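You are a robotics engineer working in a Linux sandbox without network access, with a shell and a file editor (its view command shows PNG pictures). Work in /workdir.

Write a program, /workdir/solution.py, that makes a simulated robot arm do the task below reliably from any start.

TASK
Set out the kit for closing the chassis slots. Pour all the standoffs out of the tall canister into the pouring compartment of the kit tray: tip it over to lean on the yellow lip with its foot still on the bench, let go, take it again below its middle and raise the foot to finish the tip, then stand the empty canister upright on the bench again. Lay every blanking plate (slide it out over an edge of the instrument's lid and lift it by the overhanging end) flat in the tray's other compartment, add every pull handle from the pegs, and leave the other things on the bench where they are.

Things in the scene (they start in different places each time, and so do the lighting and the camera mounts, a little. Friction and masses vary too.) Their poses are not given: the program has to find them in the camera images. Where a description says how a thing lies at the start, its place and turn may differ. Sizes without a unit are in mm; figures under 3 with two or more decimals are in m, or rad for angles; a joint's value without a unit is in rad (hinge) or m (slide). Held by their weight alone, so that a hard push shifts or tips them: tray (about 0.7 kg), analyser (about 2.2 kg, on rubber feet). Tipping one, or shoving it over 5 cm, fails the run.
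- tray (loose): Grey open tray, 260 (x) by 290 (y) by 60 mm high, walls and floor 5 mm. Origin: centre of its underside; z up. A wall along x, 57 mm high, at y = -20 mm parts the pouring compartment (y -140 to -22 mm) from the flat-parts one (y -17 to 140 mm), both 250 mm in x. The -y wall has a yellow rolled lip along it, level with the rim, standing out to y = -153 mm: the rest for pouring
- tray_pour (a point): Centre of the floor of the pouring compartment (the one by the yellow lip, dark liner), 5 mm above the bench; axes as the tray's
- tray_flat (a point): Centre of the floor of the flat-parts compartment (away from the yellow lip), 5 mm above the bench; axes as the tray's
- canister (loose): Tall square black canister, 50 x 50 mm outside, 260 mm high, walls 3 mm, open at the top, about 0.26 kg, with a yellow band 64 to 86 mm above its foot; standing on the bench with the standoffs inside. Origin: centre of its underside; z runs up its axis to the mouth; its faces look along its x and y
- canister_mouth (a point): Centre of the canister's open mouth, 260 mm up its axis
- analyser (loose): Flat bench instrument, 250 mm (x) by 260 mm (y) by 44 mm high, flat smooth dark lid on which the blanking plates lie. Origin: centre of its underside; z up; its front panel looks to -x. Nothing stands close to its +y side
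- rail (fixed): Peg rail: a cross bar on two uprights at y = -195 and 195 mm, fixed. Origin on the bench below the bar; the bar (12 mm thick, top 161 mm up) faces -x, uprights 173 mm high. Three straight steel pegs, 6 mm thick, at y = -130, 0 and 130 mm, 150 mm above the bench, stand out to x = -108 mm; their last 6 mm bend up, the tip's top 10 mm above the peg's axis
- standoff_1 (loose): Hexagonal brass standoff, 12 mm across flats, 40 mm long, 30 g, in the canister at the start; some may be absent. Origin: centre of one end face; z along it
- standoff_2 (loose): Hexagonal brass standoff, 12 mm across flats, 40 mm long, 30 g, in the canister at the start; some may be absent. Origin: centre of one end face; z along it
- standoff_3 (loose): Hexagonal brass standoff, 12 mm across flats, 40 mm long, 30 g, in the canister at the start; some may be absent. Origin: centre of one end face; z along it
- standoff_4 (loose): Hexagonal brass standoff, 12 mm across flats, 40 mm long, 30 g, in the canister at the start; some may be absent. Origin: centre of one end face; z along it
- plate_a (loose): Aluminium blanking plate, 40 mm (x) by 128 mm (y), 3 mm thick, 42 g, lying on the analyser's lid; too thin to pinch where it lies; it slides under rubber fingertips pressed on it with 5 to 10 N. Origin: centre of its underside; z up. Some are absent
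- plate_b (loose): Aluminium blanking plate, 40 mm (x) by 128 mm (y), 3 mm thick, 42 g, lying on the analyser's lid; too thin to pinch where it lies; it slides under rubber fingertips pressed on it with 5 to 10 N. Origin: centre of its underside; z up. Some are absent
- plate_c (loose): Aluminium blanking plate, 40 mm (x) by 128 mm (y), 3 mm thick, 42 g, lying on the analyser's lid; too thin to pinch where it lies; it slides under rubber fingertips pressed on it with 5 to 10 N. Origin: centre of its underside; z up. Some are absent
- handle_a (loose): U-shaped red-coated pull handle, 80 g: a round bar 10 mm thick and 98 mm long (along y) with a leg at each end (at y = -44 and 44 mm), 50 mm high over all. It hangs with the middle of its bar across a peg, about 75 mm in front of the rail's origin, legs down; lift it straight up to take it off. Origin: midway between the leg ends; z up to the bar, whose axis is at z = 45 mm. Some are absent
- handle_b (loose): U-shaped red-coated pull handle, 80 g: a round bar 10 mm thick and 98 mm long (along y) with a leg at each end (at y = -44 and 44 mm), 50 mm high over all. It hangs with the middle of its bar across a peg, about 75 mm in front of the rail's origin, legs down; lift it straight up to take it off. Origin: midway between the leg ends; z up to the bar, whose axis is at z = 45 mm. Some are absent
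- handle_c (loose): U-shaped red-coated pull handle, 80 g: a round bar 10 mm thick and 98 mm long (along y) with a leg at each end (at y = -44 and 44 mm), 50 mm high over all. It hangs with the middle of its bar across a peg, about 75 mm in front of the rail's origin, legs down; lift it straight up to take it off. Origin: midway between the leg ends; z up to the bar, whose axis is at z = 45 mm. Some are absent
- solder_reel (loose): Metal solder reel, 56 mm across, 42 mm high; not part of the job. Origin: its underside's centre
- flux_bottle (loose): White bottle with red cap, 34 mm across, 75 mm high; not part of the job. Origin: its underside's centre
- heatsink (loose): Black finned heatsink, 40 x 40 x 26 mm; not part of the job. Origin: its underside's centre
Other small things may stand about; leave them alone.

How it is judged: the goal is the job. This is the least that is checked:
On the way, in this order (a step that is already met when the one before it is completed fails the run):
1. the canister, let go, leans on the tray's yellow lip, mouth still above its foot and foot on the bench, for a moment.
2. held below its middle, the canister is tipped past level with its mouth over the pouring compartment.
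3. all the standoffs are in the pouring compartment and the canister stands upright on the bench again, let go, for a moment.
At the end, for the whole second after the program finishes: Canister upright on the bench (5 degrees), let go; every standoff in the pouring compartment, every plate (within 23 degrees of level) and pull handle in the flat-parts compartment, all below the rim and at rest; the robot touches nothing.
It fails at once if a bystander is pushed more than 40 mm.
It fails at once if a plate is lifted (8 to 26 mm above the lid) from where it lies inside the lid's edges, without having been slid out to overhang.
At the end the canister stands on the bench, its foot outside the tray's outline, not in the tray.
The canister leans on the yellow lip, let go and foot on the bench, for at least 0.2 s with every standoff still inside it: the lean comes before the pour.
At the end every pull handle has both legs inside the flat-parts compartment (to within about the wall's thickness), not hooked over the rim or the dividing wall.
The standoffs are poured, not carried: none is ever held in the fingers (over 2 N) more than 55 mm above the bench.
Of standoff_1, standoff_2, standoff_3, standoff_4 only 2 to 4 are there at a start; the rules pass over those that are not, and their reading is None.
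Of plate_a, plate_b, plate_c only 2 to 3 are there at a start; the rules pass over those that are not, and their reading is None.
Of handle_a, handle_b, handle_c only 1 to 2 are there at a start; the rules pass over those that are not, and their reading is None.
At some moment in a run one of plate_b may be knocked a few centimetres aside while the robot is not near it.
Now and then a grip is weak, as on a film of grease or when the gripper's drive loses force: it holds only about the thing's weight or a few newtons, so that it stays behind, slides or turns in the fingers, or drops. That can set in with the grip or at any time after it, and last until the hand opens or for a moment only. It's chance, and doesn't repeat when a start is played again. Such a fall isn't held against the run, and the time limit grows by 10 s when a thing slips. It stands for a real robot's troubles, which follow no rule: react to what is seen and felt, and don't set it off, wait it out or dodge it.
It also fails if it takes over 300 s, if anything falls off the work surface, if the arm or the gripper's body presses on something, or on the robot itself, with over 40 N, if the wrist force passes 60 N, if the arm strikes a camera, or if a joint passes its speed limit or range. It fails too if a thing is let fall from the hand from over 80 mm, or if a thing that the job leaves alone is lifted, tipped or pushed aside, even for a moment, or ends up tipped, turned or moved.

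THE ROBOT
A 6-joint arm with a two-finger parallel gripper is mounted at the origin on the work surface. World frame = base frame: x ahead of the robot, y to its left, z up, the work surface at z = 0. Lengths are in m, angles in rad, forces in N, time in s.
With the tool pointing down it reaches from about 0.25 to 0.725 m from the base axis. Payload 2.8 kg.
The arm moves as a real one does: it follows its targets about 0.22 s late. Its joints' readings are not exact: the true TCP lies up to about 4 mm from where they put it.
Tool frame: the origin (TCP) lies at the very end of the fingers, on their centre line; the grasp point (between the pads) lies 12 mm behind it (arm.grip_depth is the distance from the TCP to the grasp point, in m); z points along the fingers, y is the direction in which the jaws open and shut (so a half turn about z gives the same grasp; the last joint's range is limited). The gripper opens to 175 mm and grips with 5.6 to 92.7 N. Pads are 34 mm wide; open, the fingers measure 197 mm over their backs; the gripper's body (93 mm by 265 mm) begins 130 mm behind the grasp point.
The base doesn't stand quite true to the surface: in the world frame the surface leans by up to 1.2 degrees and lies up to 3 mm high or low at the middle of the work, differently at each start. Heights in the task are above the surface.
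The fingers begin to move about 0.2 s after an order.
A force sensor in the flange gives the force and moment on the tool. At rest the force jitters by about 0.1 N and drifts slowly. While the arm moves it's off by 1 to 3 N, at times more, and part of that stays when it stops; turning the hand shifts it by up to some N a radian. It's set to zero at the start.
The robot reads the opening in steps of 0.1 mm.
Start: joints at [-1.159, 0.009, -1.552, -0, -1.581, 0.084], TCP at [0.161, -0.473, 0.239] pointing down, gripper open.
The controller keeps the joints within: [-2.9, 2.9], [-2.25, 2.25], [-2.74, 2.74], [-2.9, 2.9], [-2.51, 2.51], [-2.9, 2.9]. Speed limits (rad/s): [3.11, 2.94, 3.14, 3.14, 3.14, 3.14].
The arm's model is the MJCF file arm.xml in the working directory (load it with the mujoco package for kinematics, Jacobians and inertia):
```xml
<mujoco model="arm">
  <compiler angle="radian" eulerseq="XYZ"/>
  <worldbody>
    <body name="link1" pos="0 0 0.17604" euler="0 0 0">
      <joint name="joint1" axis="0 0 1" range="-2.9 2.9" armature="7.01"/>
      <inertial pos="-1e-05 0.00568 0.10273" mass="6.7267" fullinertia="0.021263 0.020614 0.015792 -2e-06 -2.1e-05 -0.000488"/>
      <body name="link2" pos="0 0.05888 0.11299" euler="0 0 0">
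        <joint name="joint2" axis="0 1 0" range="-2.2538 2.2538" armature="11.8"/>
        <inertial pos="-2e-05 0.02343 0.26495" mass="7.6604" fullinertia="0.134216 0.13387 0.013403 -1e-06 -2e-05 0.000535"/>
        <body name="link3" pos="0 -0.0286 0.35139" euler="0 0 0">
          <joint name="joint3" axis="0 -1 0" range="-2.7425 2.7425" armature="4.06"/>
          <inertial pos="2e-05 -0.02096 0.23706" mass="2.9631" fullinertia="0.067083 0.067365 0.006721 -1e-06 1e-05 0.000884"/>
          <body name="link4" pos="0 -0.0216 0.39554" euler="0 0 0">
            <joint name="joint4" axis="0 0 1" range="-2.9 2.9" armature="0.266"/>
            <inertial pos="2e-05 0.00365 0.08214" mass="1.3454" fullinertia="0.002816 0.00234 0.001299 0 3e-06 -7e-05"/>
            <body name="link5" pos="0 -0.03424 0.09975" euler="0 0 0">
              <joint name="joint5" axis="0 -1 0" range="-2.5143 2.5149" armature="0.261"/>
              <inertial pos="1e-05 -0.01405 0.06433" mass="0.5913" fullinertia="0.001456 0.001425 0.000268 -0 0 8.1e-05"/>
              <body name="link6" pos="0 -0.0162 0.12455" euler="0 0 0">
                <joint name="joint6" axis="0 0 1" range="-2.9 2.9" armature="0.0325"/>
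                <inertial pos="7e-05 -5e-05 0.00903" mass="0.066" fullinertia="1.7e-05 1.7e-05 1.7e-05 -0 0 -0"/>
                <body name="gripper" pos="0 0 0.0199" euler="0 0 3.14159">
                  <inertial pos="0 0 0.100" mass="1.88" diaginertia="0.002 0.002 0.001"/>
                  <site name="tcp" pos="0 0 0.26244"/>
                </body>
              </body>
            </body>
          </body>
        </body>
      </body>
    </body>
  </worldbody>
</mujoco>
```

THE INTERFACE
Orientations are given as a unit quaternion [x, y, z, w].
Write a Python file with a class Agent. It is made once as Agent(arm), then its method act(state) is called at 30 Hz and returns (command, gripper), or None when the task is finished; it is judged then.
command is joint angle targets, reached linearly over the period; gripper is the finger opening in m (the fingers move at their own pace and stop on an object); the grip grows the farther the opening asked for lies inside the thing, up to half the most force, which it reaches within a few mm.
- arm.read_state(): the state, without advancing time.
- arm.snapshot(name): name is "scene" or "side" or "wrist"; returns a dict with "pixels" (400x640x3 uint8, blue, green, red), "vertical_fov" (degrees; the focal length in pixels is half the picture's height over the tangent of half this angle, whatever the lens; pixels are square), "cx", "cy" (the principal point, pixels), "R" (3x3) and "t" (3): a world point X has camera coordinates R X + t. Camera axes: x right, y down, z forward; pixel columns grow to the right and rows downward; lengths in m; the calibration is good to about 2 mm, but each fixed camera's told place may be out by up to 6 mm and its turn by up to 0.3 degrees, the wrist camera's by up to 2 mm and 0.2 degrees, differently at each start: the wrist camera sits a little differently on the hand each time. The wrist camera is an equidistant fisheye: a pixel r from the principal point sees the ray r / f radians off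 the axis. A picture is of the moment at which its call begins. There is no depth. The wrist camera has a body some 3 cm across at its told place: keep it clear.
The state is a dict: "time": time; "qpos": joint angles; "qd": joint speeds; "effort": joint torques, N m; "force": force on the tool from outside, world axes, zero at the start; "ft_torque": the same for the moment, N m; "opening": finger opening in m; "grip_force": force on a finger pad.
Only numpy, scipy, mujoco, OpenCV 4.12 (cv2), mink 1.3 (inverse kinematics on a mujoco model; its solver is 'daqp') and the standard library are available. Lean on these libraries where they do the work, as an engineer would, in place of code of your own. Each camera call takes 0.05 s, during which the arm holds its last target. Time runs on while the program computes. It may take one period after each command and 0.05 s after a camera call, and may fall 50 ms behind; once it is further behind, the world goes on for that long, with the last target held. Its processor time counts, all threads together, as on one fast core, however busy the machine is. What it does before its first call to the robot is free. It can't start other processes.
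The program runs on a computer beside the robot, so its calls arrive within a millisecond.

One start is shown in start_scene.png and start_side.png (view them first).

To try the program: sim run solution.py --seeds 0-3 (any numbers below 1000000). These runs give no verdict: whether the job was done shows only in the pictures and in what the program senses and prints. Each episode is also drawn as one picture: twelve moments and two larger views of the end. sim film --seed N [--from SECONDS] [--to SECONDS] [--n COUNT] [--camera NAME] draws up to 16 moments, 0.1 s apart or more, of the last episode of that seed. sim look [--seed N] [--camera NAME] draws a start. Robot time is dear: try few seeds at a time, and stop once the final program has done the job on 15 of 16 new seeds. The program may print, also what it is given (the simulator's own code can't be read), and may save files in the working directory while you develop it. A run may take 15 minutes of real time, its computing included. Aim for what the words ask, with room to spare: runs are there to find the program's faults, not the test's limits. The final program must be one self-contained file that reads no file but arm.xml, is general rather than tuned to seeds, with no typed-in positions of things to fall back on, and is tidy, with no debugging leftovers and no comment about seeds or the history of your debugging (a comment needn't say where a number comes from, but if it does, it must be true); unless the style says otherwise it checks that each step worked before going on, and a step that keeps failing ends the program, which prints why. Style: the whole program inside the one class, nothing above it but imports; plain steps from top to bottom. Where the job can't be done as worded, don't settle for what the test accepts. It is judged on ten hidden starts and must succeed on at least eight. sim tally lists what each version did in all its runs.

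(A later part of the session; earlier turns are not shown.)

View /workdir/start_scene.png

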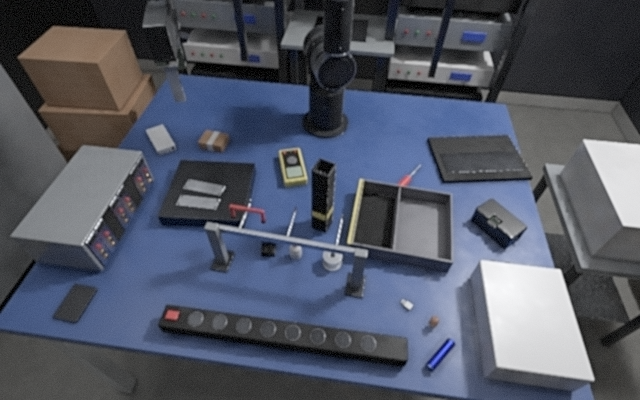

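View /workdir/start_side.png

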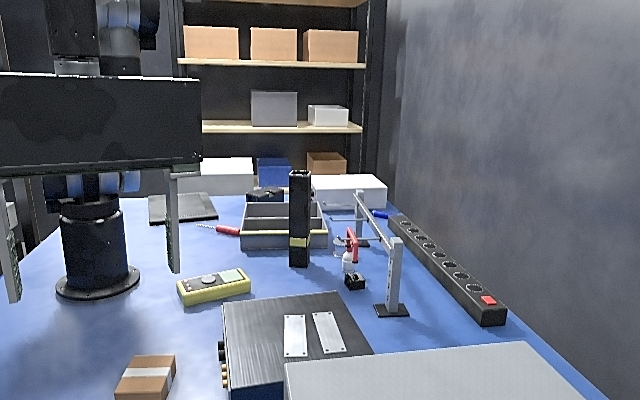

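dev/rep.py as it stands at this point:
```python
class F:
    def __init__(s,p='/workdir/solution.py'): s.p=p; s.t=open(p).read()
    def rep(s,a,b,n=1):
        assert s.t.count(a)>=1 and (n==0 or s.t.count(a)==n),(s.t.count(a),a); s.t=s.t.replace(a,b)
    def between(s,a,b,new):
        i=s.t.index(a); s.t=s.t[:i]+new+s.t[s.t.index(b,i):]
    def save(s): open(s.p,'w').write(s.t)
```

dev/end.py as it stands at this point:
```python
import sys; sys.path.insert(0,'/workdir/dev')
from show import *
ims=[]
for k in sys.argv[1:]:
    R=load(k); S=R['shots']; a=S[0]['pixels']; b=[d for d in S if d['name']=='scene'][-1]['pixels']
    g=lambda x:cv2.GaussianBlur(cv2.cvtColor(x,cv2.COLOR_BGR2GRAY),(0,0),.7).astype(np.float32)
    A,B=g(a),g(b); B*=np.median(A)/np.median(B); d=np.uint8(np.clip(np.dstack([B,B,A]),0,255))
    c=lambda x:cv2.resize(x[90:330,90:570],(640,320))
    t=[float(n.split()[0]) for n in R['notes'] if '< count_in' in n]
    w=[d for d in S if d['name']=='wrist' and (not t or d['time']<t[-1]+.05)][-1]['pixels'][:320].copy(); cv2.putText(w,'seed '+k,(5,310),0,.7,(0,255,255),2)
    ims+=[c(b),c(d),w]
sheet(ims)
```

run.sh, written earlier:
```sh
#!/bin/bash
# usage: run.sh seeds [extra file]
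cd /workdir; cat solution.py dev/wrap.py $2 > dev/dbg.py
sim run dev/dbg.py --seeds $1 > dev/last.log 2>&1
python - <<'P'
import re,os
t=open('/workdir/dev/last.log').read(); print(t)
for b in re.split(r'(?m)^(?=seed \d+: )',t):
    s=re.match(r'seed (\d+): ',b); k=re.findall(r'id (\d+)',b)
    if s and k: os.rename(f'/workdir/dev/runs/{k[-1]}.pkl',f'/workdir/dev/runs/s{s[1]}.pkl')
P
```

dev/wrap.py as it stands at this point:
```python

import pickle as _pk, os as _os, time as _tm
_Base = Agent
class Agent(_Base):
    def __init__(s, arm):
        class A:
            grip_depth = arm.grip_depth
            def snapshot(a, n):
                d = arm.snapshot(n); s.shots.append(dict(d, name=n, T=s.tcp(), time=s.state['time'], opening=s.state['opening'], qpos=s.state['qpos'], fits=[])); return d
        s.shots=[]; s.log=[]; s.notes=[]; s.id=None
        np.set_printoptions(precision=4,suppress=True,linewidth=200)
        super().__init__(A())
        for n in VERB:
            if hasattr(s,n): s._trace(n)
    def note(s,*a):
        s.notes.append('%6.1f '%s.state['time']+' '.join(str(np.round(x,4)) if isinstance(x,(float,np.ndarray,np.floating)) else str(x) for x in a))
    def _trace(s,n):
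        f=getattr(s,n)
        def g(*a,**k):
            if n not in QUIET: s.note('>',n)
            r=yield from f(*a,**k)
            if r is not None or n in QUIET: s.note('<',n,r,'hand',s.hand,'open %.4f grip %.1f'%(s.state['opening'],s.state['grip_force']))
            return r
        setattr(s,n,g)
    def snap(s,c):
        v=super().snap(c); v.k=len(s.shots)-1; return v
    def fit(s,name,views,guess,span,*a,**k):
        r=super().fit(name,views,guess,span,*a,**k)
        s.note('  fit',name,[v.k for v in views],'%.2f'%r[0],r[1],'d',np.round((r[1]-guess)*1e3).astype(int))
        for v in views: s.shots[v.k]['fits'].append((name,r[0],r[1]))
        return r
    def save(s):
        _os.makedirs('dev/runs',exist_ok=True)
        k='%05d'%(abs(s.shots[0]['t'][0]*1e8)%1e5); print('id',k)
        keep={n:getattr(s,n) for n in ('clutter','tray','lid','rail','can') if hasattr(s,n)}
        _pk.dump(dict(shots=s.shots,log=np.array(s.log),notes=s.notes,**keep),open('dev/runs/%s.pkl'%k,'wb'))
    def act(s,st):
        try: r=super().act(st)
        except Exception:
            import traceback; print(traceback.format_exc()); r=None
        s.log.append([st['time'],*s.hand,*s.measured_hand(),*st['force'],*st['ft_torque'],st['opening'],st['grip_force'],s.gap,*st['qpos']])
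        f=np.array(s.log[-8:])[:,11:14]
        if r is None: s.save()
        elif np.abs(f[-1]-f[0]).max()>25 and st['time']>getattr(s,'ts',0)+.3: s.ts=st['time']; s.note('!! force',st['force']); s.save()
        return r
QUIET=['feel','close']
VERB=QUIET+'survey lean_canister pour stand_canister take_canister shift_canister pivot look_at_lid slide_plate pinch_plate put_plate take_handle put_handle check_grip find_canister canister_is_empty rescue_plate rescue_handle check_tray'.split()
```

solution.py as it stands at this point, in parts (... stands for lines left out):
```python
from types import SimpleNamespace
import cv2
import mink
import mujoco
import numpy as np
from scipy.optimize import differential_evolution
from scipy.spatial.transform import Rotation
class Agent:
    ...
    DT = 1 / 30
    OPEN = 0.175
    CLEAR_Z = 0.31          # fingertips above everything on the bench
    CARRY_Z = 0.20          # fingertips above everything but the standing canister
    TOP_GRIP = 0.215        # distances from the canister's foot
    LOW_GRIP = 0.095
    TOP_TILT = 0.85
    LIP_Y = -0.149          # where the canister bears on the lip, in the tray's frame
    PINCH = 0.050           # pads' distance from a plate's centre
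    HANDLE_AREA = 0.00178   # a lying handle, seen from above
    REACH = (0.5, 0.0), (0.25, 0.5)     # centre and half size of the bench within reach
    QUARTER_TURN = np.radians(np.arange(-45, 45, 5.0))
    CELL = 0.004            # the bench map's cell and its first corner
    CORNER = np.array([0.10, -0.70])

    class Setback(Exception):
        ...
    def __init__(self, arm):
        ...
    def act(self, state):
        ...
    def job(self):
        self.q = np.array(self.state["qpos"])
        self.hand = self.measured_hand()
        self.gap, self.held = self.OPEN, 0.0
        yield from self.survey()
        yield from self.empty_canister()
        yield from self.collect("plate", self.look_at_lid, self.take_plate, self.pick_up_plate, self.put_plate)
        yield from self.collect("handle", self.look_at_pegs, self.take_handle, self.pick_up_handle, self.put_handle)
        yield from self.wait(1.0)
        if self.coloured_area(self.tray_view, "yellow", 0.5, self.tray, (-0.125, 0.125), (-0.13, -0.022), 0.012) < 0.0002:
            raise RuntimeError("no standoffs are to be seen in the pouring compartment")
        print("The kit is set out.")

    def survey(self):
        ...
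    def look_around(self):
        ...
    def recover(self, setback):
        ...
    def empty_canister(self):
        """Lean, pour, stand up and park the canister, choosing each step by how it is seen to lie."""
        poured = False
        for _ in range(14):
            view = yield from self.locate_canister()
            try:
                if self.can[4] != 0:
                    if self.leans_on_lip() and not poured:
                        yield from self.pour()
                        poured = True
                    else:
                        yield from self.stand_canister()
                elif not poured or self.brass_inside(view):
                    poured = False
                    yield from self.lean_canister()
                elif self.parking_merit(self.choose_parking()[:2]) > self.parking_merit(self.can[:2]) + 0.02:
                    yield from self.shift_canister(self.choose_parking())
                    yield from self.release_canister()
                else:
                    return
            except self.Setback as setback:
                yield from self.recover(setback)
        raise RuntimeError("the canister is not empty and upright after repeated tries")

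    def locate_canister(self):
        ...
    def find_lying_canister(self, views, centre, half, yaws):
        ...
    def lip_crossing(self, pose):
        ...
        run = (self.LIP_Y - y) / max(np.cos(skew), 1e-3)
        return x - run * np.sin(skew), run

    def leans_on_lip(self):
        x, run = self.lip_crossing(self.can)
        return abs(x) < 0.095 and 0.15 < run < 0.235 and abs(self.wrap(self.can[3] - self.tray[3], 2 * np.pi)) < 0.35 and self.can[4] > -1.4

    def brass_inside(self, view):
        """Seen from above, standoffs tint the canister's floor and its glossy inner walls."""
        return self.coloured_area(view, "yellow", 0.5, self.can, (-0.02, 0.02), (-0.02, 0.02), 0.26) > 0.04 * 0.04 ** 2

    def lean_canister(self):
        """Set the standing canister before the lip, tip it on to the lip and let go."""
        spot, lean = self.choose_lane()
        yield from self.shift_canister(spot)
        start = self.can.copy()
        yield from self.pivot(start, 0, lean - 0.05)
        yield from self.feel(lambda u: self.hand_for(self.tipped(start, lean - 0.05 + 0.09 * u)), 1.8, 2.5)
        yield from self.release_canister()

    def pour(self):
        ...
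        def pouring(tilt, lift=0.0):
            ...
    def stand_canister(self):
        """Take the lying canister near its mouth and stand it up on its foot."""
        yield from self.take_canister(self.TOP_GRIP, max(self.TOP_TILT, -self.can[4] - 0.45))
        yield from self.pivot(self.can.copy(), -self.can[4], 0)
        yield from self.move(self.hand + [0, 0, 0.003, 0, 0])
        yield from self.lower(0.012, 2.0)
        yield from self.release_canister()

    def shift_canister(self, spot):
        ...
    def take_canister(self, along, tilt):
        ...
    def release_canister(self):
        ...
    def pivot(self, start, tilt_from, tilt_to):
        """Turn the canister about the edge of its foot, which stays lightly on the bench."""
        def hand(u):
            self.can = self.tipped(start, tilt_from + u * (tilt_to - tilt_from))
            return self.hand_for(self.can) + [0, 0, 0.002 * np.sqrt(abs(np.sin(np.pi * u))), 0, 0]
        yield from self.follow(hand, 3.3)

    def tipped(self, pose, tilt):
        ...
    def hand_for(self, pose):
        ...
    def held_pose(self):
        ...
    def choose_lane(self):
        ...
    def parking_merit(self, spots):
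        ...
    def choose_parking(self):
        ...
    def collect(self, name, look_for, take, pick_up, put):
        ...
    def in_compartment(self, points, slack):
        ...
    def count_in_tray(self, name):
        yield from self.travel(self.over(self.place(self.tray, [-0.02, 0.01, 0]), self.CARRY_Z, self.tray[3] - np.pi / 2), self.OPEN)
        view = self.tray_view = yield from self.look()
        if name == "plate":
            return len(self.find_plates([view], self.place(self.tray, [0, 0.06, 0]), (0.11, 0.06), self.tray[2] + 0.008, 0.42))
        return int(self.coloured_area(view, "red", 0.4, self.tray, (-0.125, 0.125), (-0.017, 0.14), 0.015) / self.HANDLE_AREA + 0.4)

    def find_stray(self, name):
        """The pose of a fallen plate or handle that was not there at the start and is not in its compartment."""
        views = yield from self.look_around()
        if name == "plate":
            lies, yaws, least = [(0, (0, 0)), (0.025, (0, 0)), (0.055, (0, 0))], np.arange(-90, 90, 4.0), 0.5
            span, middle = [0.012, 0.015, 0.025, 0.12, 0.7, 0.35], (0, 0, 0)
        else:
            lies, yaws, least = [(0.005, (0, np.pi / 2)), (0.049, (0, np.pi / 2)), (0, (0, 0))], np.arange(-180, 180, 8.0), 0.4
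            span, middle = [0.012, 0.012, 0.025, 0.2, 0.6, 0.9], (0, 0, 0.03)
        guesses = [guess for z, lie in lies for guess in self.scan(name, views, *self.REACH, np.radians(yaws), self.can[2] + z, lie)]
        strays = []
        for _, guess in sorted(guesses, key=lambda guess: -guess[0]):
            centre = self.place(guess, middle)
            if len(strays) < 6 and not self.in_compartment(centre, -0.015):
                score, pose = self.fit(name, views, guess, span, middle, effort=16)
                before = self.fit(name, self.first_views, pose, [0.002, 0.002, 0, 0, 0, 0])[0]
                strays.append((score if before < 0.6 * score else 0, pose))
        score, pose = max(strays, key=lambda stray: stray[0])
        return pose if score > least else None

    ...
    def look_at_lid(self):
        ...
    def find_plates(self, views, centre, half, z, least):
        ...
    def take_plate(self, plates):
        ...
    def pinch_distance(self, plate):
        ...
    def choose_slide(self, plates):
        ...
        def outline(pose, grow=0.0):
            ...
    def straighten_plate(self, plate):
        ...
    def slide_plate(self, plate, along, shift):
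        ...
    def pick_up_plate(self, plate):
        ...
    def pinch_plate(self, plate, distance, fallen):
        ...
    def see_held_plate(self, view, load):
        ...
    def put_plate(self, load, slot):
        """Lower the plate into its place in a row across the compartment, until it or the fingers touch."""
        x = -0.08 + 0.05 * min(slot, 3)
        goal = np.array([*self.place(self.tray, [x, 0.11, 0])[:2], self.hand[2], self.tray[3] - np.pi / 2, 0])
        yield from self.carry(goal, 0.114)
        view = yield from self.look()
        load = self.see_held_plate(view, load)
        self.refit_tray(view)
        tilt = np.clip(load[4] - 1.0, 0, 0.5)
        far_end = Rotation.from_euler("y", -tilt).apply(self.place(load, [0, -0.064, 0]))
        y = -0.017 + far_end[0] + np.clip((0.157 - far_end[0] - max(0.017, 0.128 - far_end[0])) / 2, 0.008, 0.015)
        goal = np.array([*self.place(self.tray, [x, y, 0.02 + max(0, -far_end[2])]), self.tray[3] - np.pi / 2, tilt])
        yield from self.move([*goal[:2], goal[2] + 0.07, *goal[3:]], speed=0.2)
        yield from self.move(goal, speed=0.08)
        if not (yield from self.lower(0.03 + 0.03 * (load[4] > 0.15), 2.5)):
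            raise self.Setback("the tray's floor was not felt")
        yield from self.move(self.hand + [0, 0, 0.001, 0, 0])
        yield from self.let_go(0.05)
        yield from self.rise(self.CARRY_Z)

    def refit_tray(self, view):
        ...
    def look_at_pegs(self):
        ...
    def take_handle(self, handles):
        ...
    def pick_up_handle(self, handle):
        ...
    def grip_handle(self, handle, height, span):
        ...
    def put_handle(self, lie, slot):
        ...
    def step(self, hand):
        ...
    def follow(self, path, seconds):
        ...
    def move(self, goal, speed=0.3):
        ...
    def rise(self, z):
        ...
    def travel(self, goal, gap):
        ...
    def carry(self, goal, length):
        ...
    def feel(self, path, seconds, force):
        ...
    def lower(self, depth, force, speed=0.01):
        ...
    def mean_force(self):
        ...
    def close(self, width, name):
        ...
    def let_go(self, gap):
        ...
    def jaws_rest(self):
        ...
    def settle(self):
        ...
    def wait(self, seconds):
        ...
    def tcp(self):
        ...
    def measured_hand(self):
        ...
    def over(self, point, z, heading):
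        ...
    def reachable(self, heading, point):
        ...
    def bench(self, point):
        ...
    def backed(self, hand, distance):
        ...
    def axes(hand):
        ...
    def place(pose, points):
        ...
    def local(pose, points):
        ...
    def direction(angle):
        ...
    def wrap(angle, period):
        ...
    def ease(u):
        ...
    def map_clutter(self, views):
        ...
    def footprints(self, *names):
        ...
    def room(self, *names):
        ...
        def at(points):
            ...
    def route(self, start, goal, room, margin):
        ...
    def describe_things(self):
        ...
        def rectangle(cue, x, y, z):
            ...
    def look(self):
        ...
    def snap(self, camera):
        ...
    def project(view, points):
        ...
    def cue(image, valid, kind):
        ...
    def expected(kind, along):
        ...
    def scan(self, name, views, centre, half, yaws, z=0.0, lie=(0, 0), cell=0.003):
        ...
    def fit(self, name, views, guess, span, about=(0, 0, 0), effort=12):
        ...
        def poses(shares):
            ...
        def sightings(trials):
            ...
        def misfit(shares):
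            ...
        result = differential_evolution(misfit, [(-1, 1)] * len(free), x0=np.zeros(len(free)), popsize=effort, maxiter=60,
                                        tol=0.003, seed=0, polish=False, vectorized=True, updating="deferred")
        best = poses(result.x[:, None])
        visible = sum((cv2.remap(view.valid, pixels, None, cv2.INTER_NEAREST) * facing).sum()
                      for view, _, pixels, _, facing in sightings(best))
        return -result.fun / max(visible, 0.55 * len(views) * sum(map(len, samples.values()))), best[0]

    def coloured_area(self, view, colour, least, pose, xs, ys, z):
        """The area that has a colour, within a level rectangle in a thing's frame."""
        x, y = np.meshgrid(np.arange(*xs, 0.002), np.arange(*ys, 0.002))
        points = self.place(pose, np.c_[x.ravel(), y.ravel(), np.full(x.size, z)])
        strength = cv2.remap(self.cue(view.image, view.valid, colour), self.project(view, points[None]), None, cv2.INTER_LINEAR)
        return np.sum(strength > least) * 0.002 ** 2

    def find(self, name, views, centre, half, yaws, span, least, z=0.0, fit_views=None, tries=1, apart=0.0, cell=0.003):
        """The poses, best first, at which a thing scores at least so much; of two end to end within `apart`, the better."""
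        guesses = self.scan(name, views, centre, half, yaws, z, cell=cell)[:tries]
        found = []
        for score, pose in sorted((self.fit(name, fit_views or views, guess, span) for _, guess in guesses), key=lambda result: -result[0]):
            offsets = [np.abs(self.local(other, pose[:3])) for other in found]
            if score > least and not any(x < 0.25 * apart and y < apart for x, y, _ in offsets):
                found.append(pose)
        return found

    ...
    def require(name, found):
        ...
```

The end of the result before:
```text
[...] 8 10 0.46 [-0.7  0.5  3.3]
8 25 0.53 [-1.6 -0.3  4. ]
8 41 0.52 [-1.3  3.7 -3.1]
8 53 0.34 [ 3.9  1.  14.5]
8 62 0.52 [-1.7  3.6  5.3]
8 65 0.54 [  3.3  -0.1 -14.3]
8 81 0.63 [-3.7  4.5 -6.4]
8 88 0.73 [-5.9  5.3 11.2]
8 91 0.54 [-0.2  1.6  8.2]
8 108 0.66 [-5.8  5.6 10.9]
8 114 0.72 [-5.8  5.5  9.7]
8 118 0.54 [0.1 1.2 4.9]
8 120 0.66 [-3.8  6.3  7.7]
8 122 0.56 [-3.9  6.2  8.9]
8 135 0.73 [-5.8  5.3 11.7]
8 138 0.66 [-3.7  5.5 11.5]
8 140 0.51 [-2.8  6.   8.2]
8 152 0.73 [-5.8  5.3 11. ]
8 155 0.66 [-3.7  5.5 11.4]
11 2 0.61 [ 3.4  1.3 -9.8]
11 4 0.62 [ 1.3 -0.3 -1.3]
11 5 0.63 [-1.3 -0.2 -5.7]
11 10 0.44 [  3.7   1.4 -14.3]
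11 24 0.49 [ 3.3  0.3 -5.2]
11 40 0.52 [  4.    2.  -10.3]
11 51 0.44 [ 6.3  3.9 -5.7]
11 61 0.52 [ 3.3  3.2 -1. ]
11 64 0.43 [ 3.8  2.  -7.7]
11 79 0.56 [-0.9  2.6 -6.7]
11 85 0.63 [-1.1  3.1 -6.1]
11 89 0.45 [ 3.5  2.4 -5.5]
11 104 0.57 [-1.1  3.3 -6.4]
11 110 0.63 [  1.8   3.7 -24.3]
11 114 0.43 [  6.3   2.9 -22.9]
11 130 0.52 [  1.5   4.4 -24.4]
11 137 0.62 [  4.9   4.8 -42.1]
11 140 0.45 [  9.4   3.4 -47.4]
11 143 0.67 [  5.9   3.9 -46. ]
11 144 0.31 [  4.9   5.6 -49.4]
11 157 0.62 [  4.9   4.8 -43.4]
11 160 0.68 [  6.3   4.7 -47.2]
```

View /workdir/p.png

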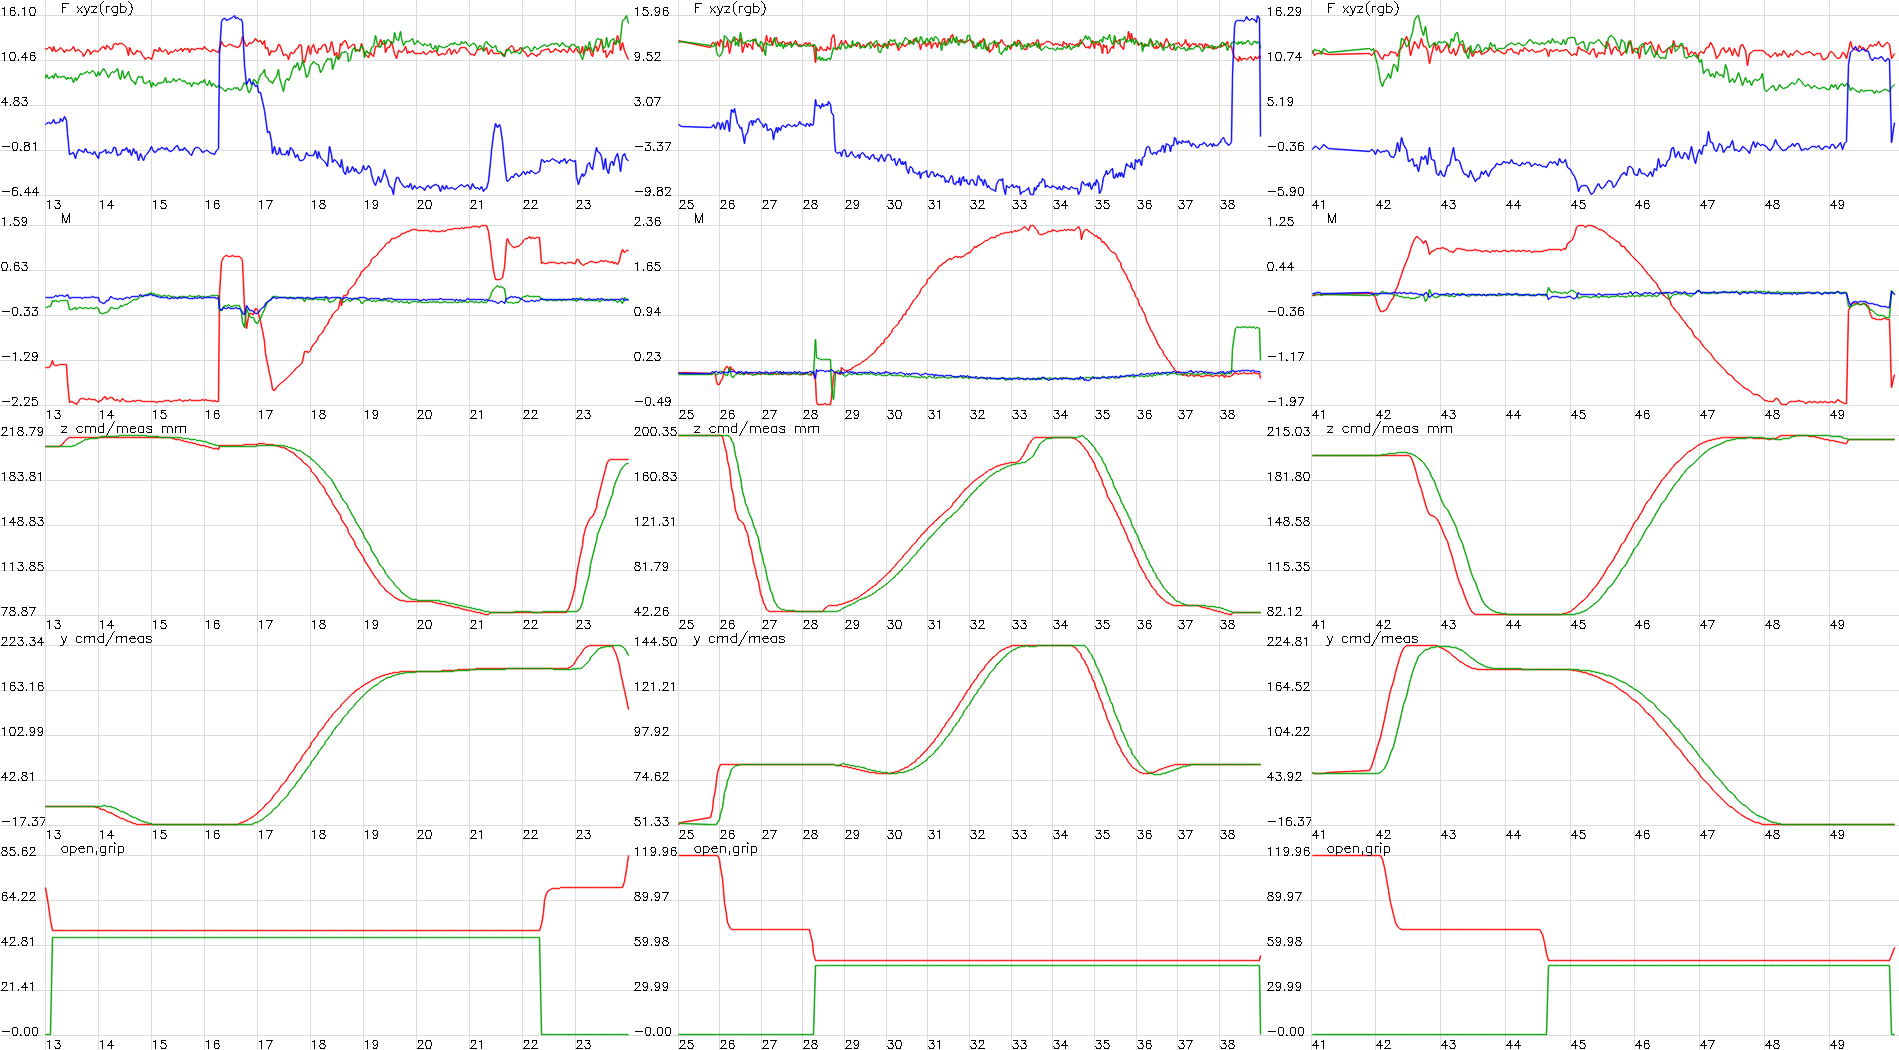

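```bash
cd /workdir; python - <<'E'
import sys; sys.path.insert(0,'dev')
from rep import F
f=F()
f.between("    def coloured_area(","    def find(self, name",'''    def colour_over(self, view, colour, pose, xs, ys, z):
        """A colour's strength every 2 mm over a level rectangle in a thing's frame."""
        x, y = np.meshgrid(np.arange(*xs, 0.002), np.arange(*ys, 0.002))
        points = self.place(pose, np.c_[x.ravel(), y.ravel(), np.full(x.size, z)])
        return cv2.remap(self.cue(view.image, view.valid, colour), self.project(view, points[None]), None, cv2.INTER_LINEAR)

''')
f.between("    def brass_inside(","    def lean_canister(",'''    def brass_tint(self, view):
        """Seen from above, standoffs tint the standing canister's floor and its glossy inner walls."""
        return np.percentile(self.colour_over(view, "yellow", self.can, (-0.02, 0.02), (-0.02, 0.02), 0.26), 90)

''')
f.rep('''        poured = False
        for _ in range(14):
            view = yield from self.locate_canister()
''','''        poured, full_tint = False, None
        for _ in range(14):
            view = yield from self.locate_canister()
            if full_tint is None:
                full_tint = self.brass_tint(view)
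''')
f.rep("elif not poured or self.brass_inside(view):","elif not poured or self.brass_tint(view) > max(0.15, 0.45 * full_tint):")
f.rep('''        return int(self.coloured_area(view, "red", 0.4, self.tray, (-0.125, 0.125), (-0.017, 0.14), 0.015) / self.HANDLE_AREA + 0.4)
''','''        red = self.colour_over(view, "red", self.tray, (-0.125, 0.125), (-0.017, 0.14), 0.015)
        return round(np.sum(red > max(0.15, 0.5 * np.percentile(red, 99))) * 0.002 ** 2 / self.HANDLE_AREA)
''')
f.rep('''self.coloured_area(self.tray_view, "yellow", 0.5, self.tray, (-0.125, 0.125), (-0.13, -0.022), 0.012) < 0.0002''','''np.sum(self.colour_over(self.tray_view, "yellow", self.tray, (-0.125, 0.125), (-0.13, -0.022), 0.012) > 0.4) < 50''')
f.rep("HANDLE_AREA = 0.00178","HANDLE_AREA = 0.0019 ")
f.rep('''        yield from self.move(self.hand + [0, 0, 0.001, 0, 0])
        yield from self.let_go(0.05)''','''        yield from self.move(self.hand + [0, 0, 0.003, 0, 0])
        yield from self.let_go(0.05)''')
f.rep("return self.hand_for(self.can) + [0, 0, 0.002 * np.sqrt(abs(np.sin(np.pi * u))), 0, 0]","return self.hand_for(self.can)")
f.rep("about the edge of its foot, which stays lightly on the bench.","about the edge of its foot, which stays on the bench.")
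f.rep('''                strays.append((score if before < 0.6 * score else 0, pose))''','''                ends = self.place(pose, [end for line in self.lines[name] for end in line[1:3]])
                in_place = self.in_compartment(ends, 0.006).all() and ends[:, 2].max() < self.tray[2] + 0.045
                strays.append((score if before < 0.6 * score and not in_place else 0, pose))''')
f.save()
w=F('dev/wrap.py')
w.between("    def brass_inside","    def snap(s,c)","""    def brass_tint(s,v):
        r=super().brass_tint(v); s.note('brass',float(r),v.k); return r
    def colour_over(s,v,c,*a):
        r=super().colour_over(v,c,*a)
        if c=='red': s.note('area',c,v.k,np.sum(r>max(.15,.5*np.percentile(r,99)))*4)
        return r
""")
w.save()
E
cat > dev/x_fault.py <<'E'
_Dbg=Agent
# (step, nth call, condition, gap, seconds or None = until the hand opens)
PLAN={
'7669':[('shift_canister',1,lambda s:True,.051,None),('pour',1,lambda s:s.hand[4]<-.75,.054,None),('put_plate',1,lambda s:s.hand[1]>-.1,.046,.5)],
'1773':[('lean_canister',1,lambda s:s.hand[4]<.2,.054,None),('put_plate',1,lambda s:s.hand[1]>-.1,.0400,.25),('put_handle',1,lambda s:s.hand[0]<.6 or s.hand[1]>.05,.104,.5)],
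'5503':[('stand_canister',1,lambda s:s.hand[4]>.3,.054,None),('pinch_plate',1,lambda s:s.hand[2]>.1,.046,.5),('take_handle',1,lambda s:s.hand[2]>.16,.104,.5)],
'1325':[('shift_canister',1,lambda s:s.state['time']>s.tg+1.3,.051,None),('pinch_plate',1,lambda s:True,.0400,None),('put_plate',2,lambda s:s.hand[1]>.13,.046,.5)],
}
class Agent(_Dbg):
    def __init__(s,arm):
        super().__init__(arm); s.on=None; s.done=set(); s.tg=0
    def act(s,st):
        r=super().act(st)
        if r is None: return r
        if not s.held: s.tg=st['time']
        key='%04d'%(abs(s.shots[0]['t'][0]*1e7)%1e4)
        for i,(name,n,cond,gap,T) in enumerate(PLAN.get(key,[])):
            calls=[j for j,x in enumerate(s.notes) if x.endswith('> '+name)]
            if i not in s.done and not s.on and s.held and len(calls)==n and s.notes[calls[-1]:] and sum('< close' in x for x in s.notes[calls[-1]:])<=1 and cond(s):
                s.done.add(i); s.on=(gap,st['time']+(T or 99)); s.note('## FAULT',name); print('%.1f fault'%st['time'],name)
        if s.on and (st['time']>s.on[1] or not s.held): s.on=None
        return (r[0],s.on[0]) if s.on else r
E
time dev/run.sh 1,3,6,7 dev/x_fault.py;  python dev/end.py 1 3 6 7
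```

View /workdir/m.png

```text
seed 1: ran (132.13 s, 4.78 s of it while the program computed)
  peaks (forces smoothed over 0.04 s; joint_speed as a share of its limit): {'wrist_N': 14.67, 'joint_speed': 0.73}
  printed:
    13.0 fault shift_canister
    16 s: the canister slid down in the fingers
    39.8 fault pour
    87.7 fault put_plate
    89 s: the load slipped out of the fingers
    Stopped at 131 s: a plate fell and is not to be found
    id 76699 wall 366 snap 20 n 25
seed 3: stopped at 72.75 s: the force at the wrist passed 60 N (72.75 s, 3.14 s of it while the program computed)
  peaks (forces smoothed over 0.04 s; joint_speed as a share of its limit): {'wrist_N': 60.12, 'joint_speed': 0.63}
  printed:
    18.0 fault lean_canister
    id 17730 wall 191 snap 10 n 10
seed 6: ran (233.38 s, 12.22 s of it while the program computed)
  peaks (forces smoothed over 0.04 s; joint_speed as a share of its limit): {'wrist_N': 13.67, 'joint_speed': 0.73}
  printed:
    45.5 fault stand_canister
    104.1 fault pinch_plate
    105 s: the load slipped out of the fingers
    192.4 fault take_handle
    193 s: the load slipped out of the fingers
    The kit is set out.
    id 55034 wall 640 snap 32 n 44
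seed 7: stopped at 160.92 s: the arm or the gripper's body pressed on something with over 40 N (gripper body/arm wrist3 on canister_c1) (160.92 s, 5.09 s of it while the program computed)
  peaks (forces smoothed over 0.04 s; joint_speed as a share of its limit): {'wrist_N': 42.46, 'joint_speed': 0.73}
  printed:
    14.5 fault shift_canister
    17 s: the canister slid down in the fingers
    86.5 fault pinch_plate
    117.1 fault put_plate
    118 s: the load slipped out of the fingers
    id 13259 wall 463 snap 22 n 28
seed 1 drawn, picture: /workdir/pics/film_28_1.png
seed 3 drawn, picture: /workdir/pics/film_28_3.png
seed 6 drawn, picture: /workdir/pics/film_28_6.png
seed 7 drawn, picture: /workdir/pics/film_28_7.png
4 run


real	10m50.655s
user	0m0.100s
sys	0m0.013s
```

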